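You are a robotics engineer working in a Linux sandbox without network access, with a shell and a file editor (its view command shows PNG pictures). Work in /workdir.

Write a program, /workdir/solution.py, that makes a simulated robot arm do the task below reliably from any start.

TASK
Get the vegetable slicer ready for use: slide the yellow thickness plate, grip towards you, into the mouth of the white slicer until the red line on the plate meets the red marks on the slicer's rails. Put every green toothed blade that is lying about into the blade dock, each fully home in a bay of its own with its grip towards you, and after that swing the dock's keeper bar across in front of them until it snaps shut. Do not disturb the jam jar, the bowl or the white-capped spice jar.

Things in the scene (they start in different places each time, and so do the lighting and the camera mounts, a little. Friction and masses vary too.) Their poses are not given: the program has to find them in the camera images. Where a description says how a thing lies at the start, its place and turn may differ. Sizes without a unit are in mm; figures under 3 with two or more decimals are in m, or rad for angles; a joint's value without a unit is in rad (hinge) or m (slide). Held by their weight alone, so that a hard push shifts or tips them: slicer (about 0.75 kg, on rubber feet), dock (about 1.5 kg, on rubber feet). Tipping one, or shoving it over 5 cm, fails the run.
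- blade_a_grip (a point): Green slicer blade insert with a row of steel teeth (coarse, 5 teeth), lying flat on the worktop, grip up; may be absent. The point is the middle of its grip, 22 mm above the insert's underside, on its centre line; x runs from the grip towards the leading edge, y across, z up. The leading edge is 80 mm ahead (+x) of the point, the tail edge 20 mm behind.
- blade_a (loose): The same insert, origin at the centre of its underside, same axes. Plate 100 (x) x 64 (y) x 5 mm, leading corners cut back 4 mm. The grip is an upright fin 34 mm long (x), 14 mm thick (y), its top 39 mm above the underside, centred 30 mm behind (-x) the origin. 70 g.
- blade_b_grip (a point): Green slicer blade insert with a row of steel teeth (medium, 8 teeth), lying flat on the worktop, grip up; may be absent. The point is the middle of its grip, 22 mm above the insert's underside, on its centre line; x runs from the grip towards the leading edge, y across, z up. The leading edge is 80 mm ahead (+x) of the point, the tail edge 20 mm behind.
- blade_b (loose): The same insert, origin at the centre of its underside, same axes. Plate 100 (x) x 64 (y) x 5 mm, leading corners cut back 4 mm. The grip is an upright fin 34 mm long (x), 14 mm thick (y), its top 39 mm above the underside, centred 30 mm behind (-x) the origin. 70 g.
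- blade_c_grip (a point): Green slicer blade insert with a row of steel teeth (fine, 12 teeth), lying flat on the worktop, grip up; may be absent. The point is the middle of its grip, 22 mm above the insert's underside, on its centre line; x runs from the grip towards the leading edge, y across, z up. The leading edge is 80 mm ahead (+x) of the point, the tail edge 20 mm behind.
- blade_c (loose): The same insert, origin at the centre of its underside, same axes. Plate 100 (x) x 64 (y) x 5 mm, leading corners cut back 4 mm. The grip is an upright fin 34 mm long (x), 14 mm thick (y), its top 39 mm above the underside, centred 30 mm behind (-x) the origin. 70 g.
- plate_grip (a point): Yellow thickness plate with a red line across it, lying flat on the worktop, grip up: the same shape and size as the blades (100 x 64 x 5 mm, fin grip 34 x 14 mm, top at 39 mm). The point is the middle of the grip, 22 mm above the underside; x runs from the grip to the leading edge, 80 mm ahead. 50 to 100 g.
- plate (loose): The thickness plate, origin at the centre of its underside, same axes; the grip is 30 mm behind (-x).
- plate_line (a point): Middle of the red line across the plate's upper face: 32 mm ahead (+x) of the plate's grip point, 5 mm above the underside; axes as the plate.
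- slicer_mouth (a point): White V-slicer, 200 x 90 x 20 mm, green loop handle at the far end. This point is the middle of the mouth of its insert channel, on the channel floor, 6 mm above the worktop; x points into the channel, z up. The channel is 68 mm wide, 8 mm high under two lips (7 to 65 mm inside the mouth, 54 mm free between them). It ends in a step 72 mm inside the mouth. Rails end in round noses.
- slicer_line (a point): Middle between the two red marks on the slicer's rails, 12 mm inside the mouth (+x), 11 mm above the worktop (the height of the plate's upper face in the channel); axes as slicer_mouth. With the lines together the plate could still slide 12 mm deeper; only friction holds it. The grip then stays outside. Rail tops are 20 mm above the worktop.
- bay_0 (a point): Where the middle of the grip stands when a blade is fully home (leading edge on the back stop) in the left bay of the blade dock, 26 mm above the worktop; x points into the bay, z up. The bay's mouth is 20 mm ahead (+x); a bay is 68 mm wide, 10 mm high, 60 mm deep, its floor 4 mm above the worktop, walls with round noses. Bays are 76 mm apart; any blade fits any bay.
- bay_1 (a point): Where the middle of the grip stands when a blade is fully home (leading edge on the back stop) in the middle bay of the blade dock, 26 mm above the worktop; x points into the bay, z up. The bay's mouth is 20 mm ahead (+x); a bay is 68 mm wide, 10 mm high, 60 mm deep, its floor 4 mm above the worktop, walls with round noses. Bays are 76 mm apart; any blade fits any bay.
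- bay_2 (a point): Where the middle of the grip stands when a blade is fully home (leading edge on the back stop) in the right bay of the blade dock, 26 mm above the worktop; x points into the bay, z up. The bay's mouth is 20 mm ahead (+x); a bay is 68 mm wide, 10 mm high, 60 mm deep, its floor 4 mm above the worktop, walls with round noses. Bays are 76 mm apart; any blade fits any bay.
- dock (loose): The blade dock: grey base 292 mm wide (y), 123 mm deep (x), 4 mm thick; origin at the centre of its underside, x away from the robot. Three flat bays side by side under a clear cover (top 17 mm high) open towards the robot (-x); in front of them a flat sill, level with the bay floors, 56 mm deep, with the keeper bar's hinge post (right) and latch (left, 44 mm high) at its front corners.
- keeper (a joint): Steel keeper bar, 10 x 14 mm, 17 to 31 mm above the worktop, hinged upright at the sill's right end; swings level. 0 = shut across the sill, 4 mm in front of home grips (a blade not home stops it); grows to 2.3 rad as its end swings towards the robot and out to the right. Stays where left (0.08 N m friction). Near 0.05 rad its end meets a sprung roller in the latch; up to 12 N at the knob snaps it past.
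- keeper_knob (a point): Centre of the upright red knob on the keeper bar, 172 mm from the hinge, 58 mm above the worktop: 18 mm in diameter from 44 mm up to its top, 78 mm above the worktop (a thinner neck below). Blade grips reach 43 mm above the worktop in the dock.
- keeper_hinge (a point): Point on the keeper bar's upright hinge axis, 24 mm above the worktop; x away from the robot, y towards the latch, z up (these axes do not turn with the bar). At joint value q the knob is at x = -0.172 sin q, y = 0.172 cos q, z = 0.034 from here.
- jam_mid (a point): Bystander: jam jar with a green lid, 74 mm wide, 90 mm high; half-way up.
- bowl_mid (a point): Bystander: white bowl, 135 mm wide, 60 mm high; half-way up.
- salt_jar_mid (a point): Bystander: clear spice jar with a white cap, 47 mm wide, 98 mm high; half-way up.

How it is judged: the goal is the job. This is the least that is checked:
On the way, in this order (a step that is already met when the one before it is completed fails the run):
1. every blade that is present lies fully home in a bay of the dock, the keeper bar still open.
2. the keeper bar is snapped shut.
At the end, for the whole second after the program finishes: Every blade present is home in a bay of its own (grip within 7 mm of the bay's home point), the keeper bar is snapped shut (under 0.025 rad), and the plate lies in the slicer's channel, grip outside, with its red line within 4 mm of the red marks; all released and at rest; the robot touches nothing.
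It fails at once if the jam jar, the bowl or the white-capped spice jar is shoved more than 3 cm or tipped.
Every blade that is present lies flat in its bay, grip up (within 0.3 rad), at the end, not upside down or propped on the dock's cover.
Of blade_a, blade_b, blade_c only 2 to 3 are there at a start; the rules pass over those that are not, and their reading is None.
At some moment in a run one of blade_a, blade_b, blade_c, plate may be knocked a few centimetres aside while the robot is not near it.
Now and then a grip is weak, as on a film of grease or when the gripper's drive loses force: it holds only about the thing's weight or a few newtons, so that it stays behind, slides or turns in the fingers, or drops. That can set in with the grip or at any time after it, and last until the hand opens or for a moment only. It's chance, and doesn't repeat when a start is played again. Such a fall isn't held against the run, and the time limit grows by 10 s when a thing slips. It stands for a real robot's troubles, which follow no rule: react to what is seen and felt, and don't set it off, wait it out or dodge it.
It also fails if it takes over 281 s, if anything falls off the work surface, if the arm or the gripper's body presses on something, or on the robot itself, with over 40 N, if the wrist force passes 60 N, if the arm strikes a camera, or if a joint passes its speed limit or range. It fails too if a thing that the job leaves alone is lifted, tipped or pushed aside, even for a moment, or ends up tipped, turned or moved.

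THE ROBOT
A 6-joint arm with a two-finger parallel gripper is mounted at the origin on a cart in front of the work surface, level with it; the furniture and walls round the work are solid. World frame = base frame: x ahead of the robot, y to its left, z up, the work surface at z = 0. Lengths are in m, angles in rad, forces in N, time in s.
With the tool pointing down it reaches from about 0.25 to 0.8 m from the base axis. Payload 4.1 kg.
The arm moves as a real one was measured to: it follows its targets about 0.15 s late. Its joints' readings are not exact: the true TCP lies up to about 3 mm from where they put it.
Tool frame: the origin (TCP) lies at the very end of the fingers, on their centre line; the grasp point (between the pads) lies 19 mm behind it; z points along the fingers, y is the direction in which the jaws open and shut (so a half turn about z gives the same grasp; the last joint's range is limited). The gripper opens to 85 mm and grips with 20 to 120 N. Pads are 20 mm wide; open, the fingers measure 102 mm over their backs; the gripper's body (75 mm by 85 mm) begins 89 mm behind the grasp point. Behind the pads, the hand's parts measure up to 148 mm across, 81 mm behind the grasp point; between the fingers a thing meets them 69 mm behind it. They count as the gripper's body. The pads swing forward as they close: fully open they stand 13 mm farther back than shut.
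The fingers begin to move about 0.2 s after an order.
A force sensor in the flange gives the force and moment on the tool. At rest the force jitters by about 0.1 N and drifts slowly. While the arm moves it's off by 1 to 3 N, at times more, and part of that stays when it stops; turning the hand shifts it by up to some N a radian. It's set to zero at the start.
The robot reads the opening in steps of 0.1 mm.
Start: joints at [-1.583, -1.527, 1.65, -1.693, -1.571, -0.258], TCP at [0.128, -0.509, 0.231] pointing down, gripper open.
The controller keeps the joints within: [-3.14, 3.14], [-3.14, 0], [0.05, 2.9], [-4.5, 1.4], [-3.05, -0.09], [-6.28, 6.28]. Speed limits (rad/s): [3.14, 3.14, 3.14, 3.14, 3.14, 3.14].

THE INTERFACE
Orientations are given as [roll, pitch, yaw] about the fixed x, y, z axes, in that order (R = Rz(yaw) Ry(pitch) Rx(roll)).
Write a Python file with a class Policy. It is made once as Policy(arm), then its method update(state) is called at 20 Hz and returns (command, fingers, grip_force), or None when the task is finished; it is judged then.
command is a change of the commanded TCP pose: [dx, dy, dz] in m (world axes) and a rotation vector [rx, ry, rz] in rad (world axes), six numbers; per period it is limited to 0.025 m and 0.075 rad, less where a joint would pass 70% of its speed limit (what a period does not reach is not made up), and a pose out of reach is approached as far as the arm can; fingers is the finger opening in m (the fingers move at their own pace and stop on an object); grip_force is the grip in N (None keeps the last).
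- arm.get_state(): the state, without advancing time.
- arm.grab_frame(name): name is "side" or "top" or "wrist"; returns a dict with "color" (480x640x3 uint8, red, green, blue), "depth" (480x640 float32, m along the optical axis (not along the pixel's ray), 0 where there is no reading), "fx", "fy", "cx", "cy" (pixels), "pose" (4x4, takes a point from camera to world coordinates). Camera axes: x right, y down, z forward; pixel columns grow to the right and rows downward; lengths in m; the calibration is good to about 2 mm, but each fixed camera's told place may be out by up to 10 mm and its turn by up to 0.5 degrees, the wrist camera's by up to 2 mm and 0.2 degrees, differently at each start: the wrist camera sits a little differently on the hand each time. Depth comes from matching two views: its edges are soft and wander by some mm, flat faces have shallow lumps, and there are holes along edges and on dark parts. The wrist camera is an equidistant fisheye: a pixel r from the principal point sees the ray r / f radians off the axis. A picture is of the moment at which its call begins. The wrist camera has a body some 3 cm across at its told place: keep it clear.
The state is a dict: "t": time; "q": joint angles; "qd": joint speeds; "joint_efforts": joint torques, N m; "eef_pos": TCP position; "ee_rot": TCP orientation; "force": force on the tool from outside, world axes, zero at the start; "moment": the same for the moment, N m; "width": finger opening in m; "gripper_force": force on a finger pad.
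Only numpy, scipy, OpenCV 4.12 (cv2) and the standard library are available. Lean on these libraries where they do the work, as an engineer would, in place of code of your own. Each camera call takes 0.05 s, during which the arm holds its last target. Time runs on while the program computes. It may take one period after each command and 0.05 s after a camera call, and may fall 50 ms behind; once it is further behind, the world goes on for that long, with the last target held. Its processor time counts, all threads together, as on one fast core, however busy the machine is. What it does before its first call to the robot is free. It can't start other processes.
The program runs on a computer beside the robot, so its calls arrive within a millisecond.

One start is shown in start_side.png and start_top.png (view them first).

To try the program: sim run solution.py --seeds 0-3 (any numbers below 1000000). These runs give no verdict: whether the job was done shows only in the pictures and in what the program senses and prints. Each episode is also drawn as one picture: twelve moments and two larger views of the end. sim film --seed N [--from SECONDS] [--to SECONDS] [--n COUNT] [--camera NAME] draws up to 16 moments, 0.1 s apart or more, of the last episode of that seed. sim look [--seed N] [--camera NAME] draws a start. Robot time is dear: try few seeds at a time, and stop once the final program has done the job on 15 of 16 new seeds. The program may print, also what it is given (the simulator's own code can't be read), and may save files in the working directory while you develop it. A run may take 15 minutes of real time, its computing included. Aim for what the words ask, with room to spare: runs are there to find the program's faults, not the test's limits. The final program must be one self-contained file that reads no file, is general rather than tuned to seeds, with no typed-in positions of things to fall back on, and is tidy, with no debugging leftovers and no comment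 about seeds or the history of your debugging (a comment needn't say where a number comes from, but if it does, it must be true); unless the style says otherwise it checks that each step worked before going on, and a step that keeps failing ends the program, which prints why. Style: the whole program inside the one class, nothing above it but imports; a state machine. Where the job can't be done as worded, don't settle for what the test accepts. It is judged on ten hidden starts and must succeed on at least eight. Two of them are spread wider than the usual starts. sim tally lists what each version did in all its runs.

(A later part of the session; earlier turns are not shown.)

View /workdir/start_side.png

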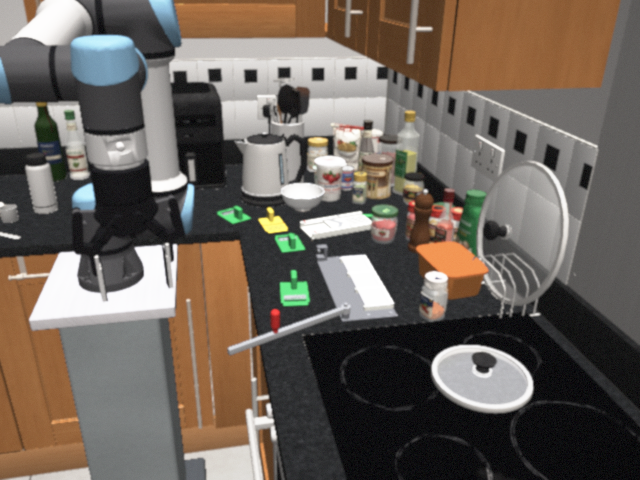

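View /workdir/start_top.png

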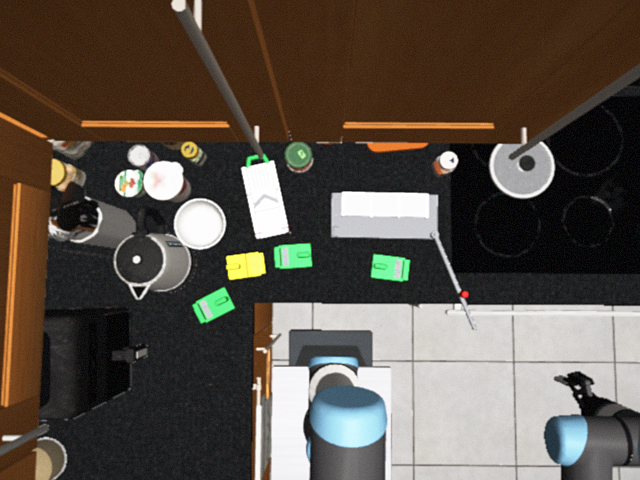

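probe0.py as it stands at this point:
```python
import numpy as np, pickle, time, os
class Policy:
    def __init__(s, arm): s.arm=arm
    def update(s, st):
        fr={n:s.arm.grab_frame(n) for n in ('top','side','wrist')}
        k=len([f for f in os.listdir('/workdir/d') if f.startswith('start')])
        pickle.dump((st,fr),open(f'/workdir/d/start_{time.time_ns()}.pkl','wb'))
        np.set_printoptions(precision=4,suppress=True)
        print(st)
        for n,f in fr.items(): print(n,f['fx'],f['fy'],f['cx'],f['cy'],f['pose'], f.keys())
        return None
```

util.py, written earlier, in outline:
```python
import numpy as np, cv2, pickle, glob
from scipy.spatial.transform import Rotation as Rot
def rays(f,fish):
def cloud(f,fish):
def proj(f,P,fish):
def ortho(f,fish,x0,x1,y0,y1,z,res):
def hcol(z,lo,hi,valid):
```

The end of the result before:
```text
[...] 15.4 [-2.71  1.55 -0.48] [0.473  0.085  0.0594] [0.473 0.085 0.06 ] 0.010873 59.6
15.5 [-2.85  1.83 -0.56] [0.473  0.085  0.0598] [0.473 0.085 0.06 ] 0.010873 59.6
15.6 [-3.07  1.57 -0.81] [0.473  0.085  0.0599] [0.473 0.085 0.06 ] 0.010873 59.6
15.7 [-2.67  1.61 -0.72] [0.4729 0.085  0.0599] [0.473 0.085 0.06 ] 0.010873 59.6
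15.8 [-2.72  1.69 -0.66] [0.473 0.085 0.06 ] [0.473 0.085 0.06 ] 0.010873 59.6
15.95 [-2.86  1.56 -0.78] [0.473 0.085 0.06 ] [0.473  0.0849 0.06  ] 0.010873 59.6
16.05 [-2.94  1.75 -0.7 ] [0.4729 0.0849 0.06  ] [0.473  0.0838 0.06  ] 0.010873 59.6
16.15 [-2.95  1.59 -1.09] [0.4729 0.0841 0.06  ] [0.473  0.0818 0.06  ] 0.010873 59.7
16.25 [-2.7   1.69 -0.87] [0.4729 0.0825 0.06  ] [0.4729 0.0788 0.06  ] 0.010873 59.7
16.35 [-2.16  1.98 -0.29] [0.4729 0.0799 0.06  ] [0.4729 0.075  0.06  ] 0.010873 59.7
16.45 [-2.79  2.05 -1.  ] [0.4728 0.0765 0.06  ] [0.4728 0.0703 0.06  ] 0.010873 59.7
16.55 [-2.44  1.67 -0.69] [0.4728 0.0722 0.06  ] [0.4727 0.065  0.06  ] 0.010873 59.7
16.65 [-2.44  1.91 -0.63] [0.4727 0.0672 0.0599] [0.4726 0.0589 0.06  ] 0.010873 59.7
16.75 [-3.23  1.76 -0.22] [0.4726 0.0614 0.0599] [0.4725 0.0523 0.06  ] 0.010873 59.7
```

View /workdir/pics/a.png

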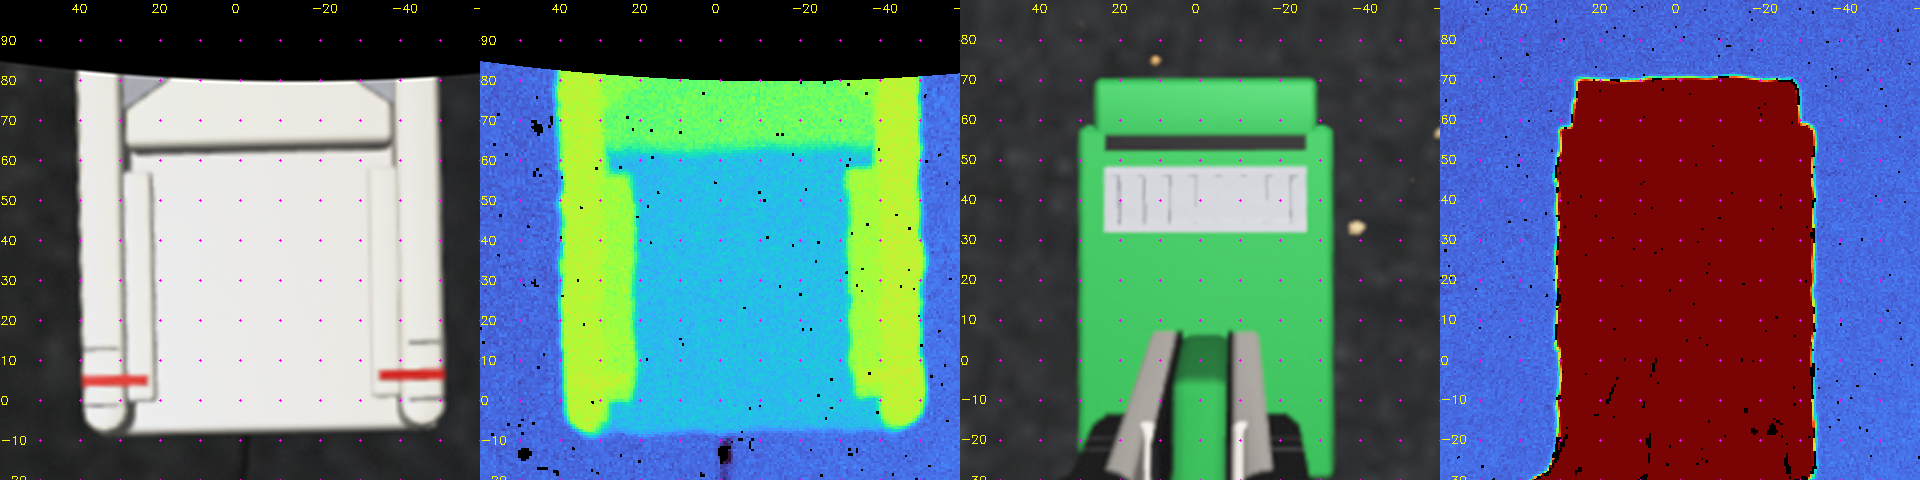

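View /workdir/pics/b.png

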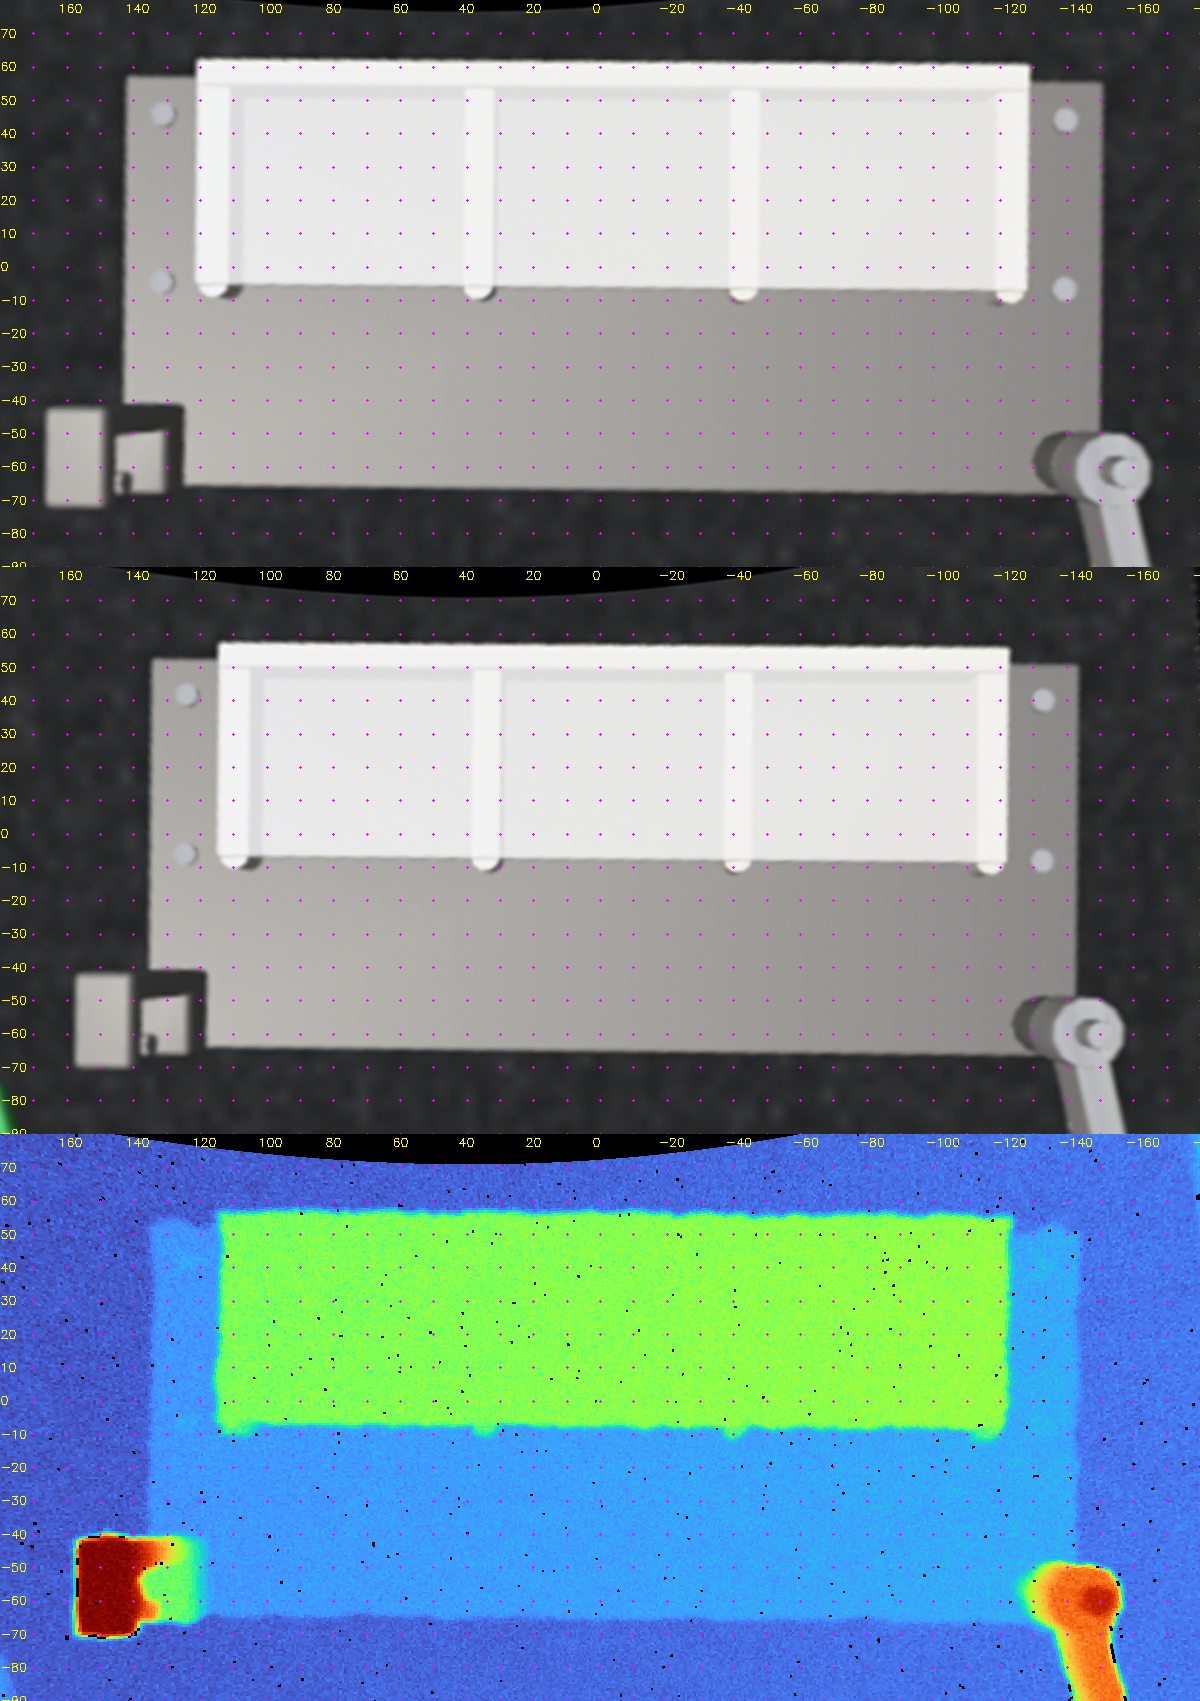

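```bash
cd /workdir; sed -i '/print/d' probe0.py; sim run probe0.py --seeds 4-27 | tail -1; python3 -c "
from util import *
fs=sorted(glob.glob('d/start*'))
ims=[cv2.resize(ortho(pickle.load(open(x,'rb'))[1]['top'],0,0.15,0.8,-0.45,0.55,0,0.002),None,fx=0.96,fy=0.9) for x in fs]
cv2.imwrite('pics/a.png',np.vstack([np.hstack(ims[4*r:4*r+4]) for r in range(7)]))
log,fr=pickle.load(open('d/p1.pkl','rb'))
for n in ['dock','held2','dock_hi']:
  f=fr[n][1];P=cloud(f,1).reshape(-1,3);c,s=np.cos(-.07),np.sin(-.07)
  L=np.c_[(P[:,:2]-(0.572,-0.133))@np.array([[c,-s],[s,c]]),P[:,2]]*1000
  m=(np.hypot(L[:,0]+57,L[:,1]+137)<14)&(L[:,2]>38.5)&(L[:,2]<50);print(L[m].mean(0),m.sum())
  m=(L[:,0]<-80)&(L[:,0]>-180)&(abs(L[:,1]+160)<40)&(abs(L[:,2]-32)<2.5);k=np.polyfit(L[m,0],L[m,1],1);print(k,np.polyval(k,-57))
q=log[0][0]['q']
d=[.1625,0,0,.1333,.0997,.0996];a=[0,-.425,-.3922,0,0,0];al=[np.pi/2,0,0,np.pi/2,-np.pi/2,0]
T=np.eye(4)
for i in range(6):
  ct,st,ca,sa=np.cos(q[i]),np.sin(q[i]),np.cos(al[i]),np.sin(al[i])
  T=T@np.array([[ct,-st*ca,st*sa,a[i]*ct],[st,ct*ca,-ct*sa,a[i]*st],[0,sa,ca,d[i]],[0,0,0,1]]);print(T[:3,3])
f=pickle.load(open(fs[0],'rb'))[1]['top'];print(np.percentile(cloud(f,0)[425:455,565:585,2],[50,90]))
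"
```

View /workdir/pics/a.png

```text
24 run
[ -57.4136 -135.8121   40.0308] 89
[   0.2153 -123.089 ] -135.35894694904977
[ -57.76   -135.9425   39.8955] 78
[   0.2177 -122.6574] -135.06363871644703
[ -58.293 -136.057   39.631] 59
[   0.2249 -121.8756] -134.69722814342583
[0.     0.     0.1625]
[0.0002 0.0186 0.5871]
[0.005  0.4078 0.5392]
[-0.1283  0.4094  0.5392]
[-0.1271  0.5091  0.5392]
[-0.1271  0.5091  0.4396]
[0.5773 0.5825]
```

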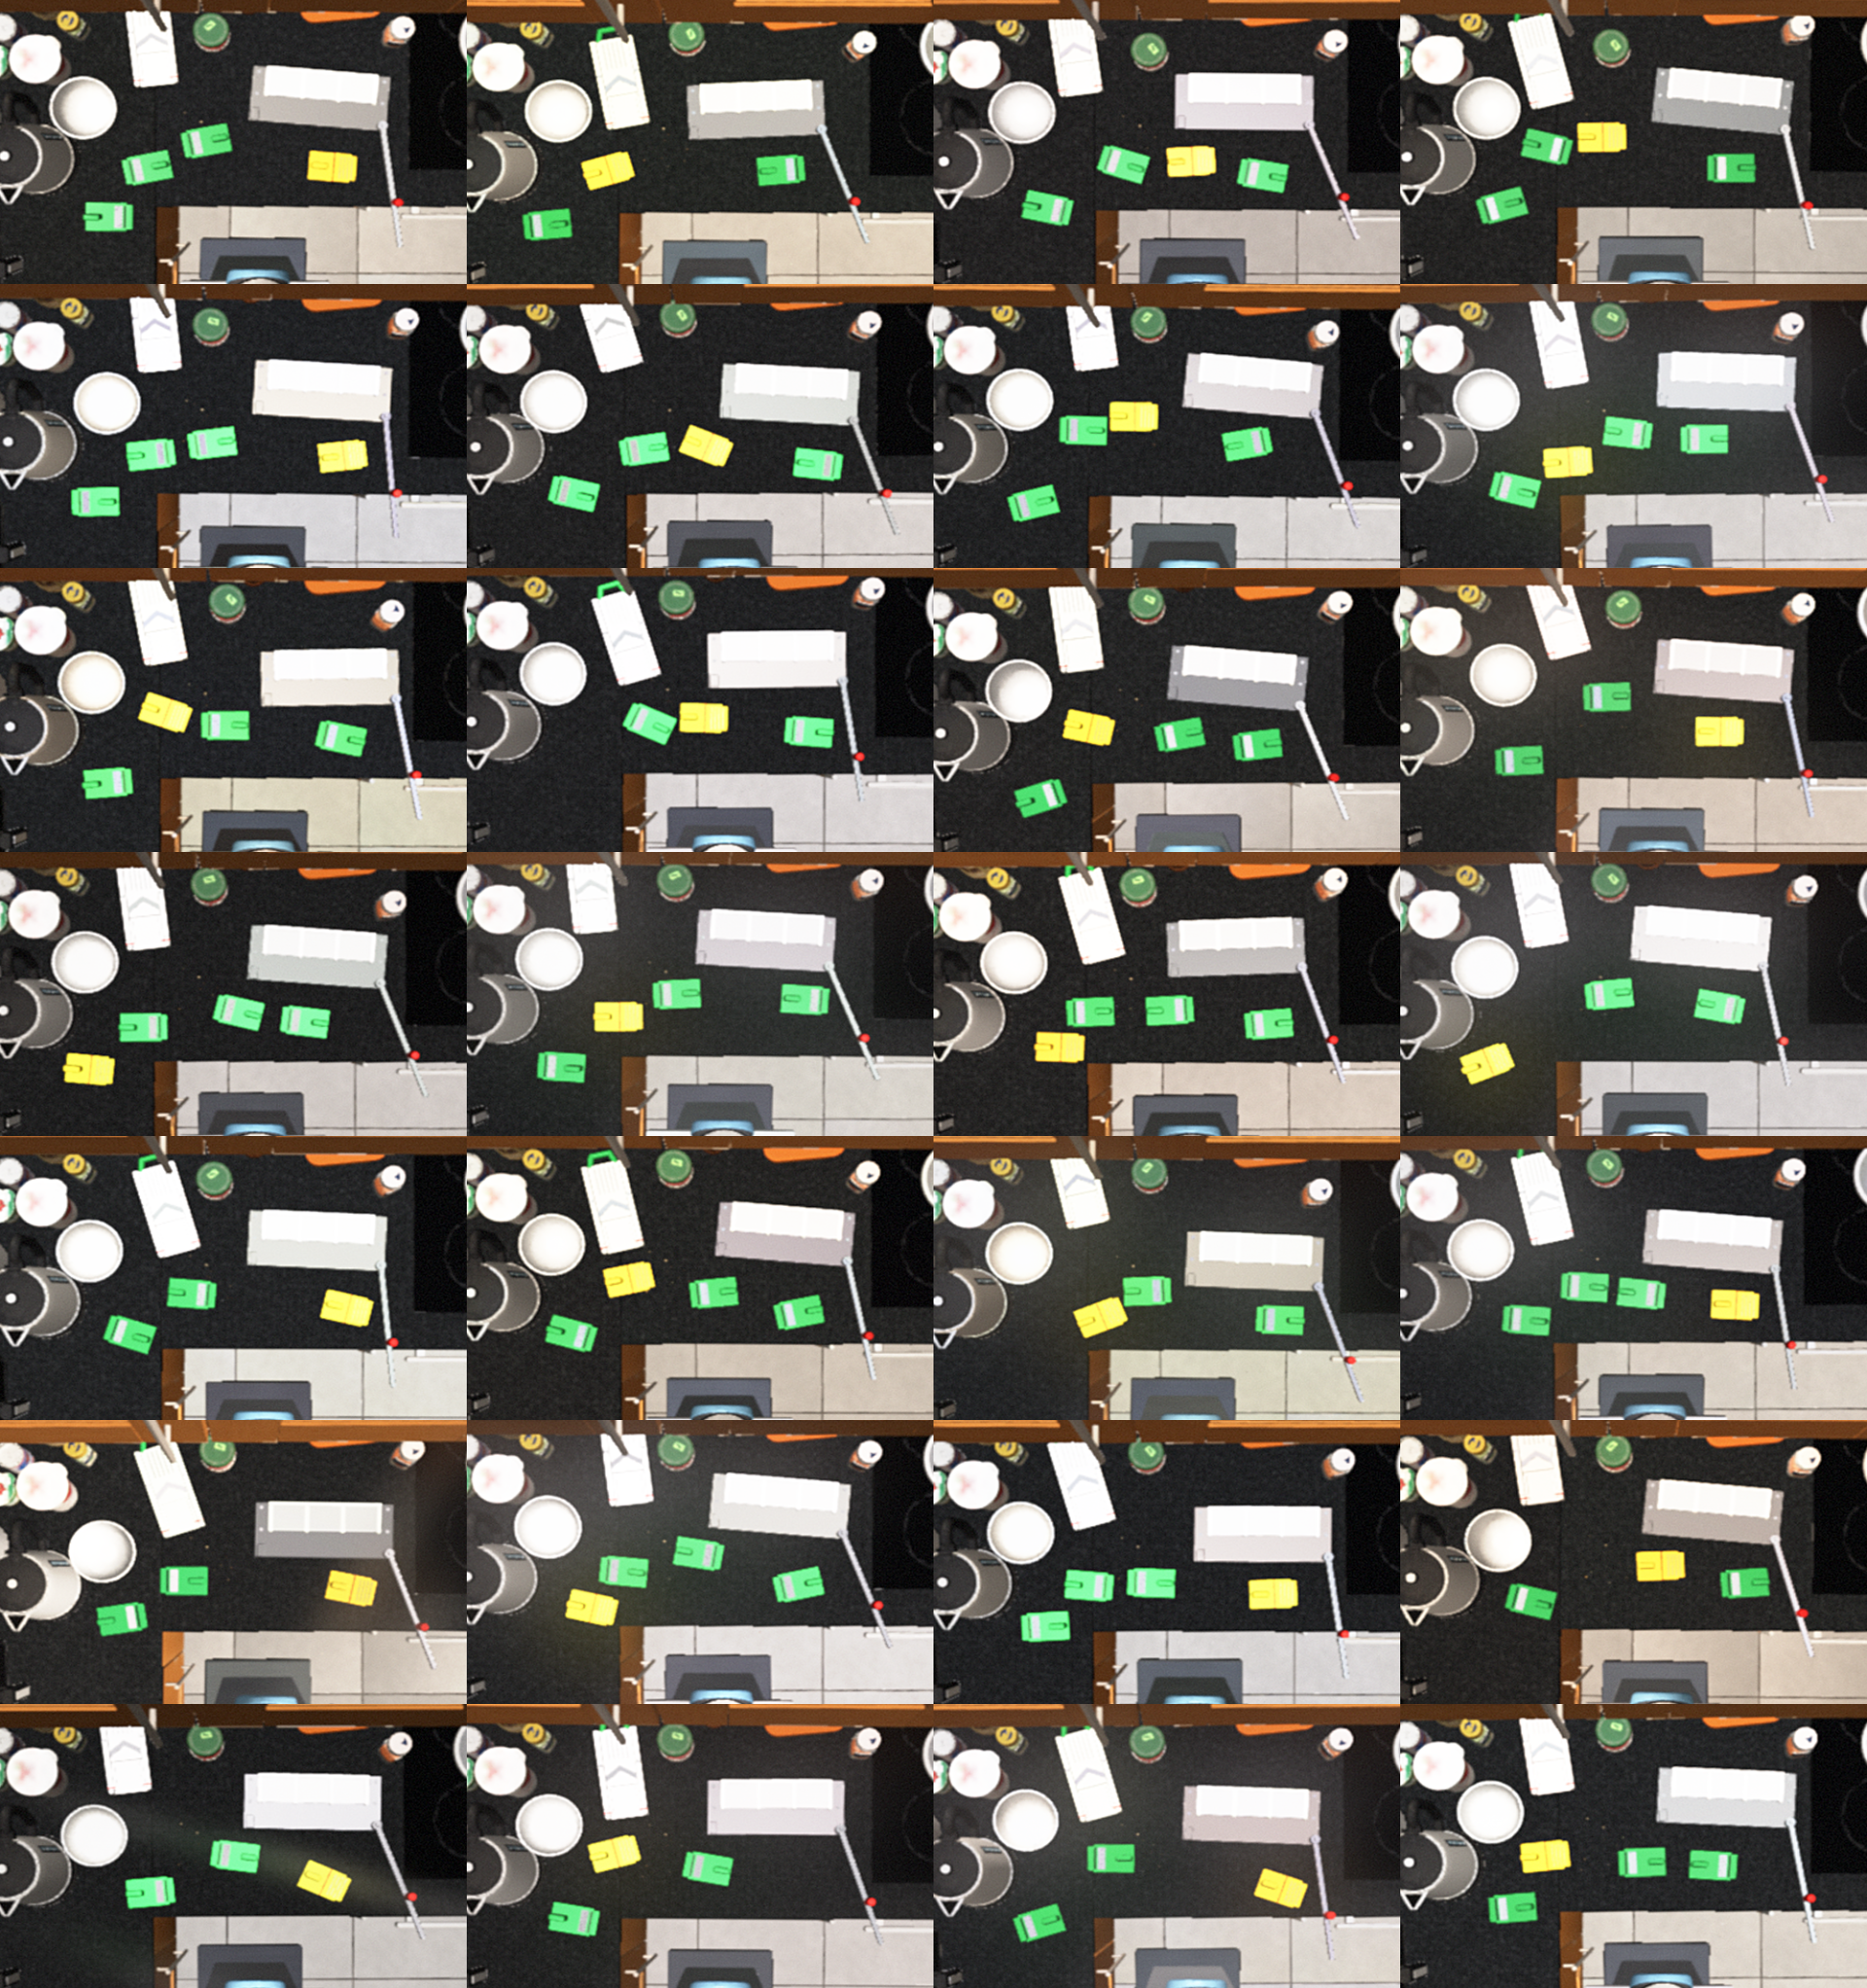

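```bash
cd /workdir; python3 -c "
from util import *
log,fr=pickle.load(open('d/p1.pkl','rb'))
for n in ['dock','held2']:
  s,f=fr[n];P=cloud(f,1)[f['depth']>0];R=Rot.from_euler('xyz',s['ee_rot']).as_matrix();L=(P-s['eef_pos'])@R*1000
  print(n)
  for h in range(0,130,10):
    m=(-L[:,2]>h)&(-L[:,2]<h+10)&(L[:,0]<45)
    if m.sum()>20: print(h,np.percentile(L[m,1],[0.5,99.5]).round(),np.percentile(L[m,0],99).round())
fs=sorted(glob.glob('d/start*'))
for x in fs:
  f=pickle.load(open(x,'rb'))[1]['top'];P=cloud(f,0);h=cv2.cvtColor(f['color'],cv2.COLOR_RGB2HSV);ok=(f['depth']>0)&(abs(P[...,2])<0.025)&(P[...,0]>0.25)&(P[...,0]<0.62)&(P[...,1]<.4)&(P[...,1]>-.28)
  g=ok&(h[...,1]>80)&(h[...,2]>120)&(h[...,0]>45);y=ok&(h[...,1]>80)&(h[...,2]>120)&(h[...,0]<45);w=ok&(h[...,1]<60)&(h[...,2]>90)&(P[...,1]<0)
  print(np.median(h[g],0),np.median(h[y],0),np.percentile(h[ok][:,2],[50,65]),np.percentile(h[w][:,2],[15,30]))
"
```

```text
dock
0 [-253.  139.] 10.0
10 [-234.  104.] 10.0
20 [-46. 117.] 9.0
30 [-146.   80.] 10.0
40 [-119.   77.] 10.0
50 [-82.  68.] 10.0
60 [-70.  71.] 10.0
70 [-88.  89.] 12.0
80 [-64.  78.] 13.0
90 [-55.  58.] 13.0
100 [-67.  68.] 17.0
110 [-63.  64.] 17.0
120 [-66.  66.] 19.0
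held2
0 [-197.  187.] 33.0
10 [-129.  182.] 10.0
20 [-61. 173.] 10.0
30 [-57. 151.] 9.0
40 [-74.  94.] 10.0
50 [-70. 126.] 10.0
60 [-68.  65.] 10.0
70 [-85.  94.] 12.0
80 [-63.  56.] 13.0
90 [-60.  63.] 14.0
100 [-69.  64.] 17.0
110 [-59.  65.] 17.0
120 [-63.  65.] 18.0
[ 66. 134. 237.] [ 29. 169. 255.] [40. 47.] [187. 192.]
[ 65. 162. 225.] [ 30. 158. 255.] [ 43. 173.] [196. 199.]
[ 67. 137. 241.] [ 30. 118. 255.] [ 41. 162.] [226. 229.]
[ 66. 151. 216.] [ 29. 155. 255.] [41. 49.] [166.4 171. ]
[ 69. 117. 254.] [ 30. 118. 254.] [ 41. 203.] [244. 245.]
[ 70. 130. 253.] [ 30. 131. 255.] [ 39.   174.65] [225. 228.]
[ 67. 144. 247.] [ 30. 148. 255.] [39. 96.] [222. 227.]
[ 69. 129. 248.] [ 30. 130. 254.] [64. 72.] [228. 230.]
[ 66. 129. 249.] [ 30. 129. 255.] [ 41. 115.] [237. 241.]
[ 70. 129. 253.] [ 30. 141. 255.] [39. 55.] [241. 245.]
[ 67. 166. 225.] [ 30. 164. 255.] [ 42.  146.4] [162. 165.]
[ 66. 145. 213.] [ 30. 127. 255.] [58. 66.] [216. 219.]
[ 69. 126. 251.] [ 30. 159. 254.] [ 37. 202.] [207. 209.]
[ 68. 136. 238.] [ 30. 138. 254.] [54. 61.] [215. 218.]
[ 66. 141. 242.] [ 29. 159. 255.] [42. 61.] [195. 198.]
[ 68. 126. 250.] [ 30. 137. 254.] [61. 68.] [235. 245.]
[ 67. 154. 240.] [ 30. 133. 255.] [ 42.   113.25] [232. 233.]
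[ 66. 149. 237.] [ 30. 148. 255.] [ 42. 171.] [198. 201.]
[ 65. 138. 242.] [ 30. 154. 254.] [60. 69.] [209. 214.]
[ 67. 135. 231.] [ 29. 147. 254.] [ 58. 184.] [211. 215.]
[ 67. 162. 227.] [ 27. 162. 254.] [46. 81.] [161. 163.]
[ 67. 130. 245.] [ 30. 141. 255.] [65. 75.] [233. 235.]
[ 69. 123. 253.] [ 30. 132. 254.] [ 40. 195.] [232. 235.]
[ 66. 162. 213.] [ 28. 170. 255.] [42. 46.] [189. 191.]
[ 69. 132. 252.] [ 30. 143. 252.] [45. 66.] [239. 240.]
[ 68. 143. 242.] [ 30. 128. 254.] [51. 60.] [229. 232.]
[ 66. 159. 226.] [ 29. 160. 254.] [ 66. 139.] [211. 214.]
[ 67. 152. 228.] [ 30. 156. 255.] [43. 51.] [223. 225.]
```

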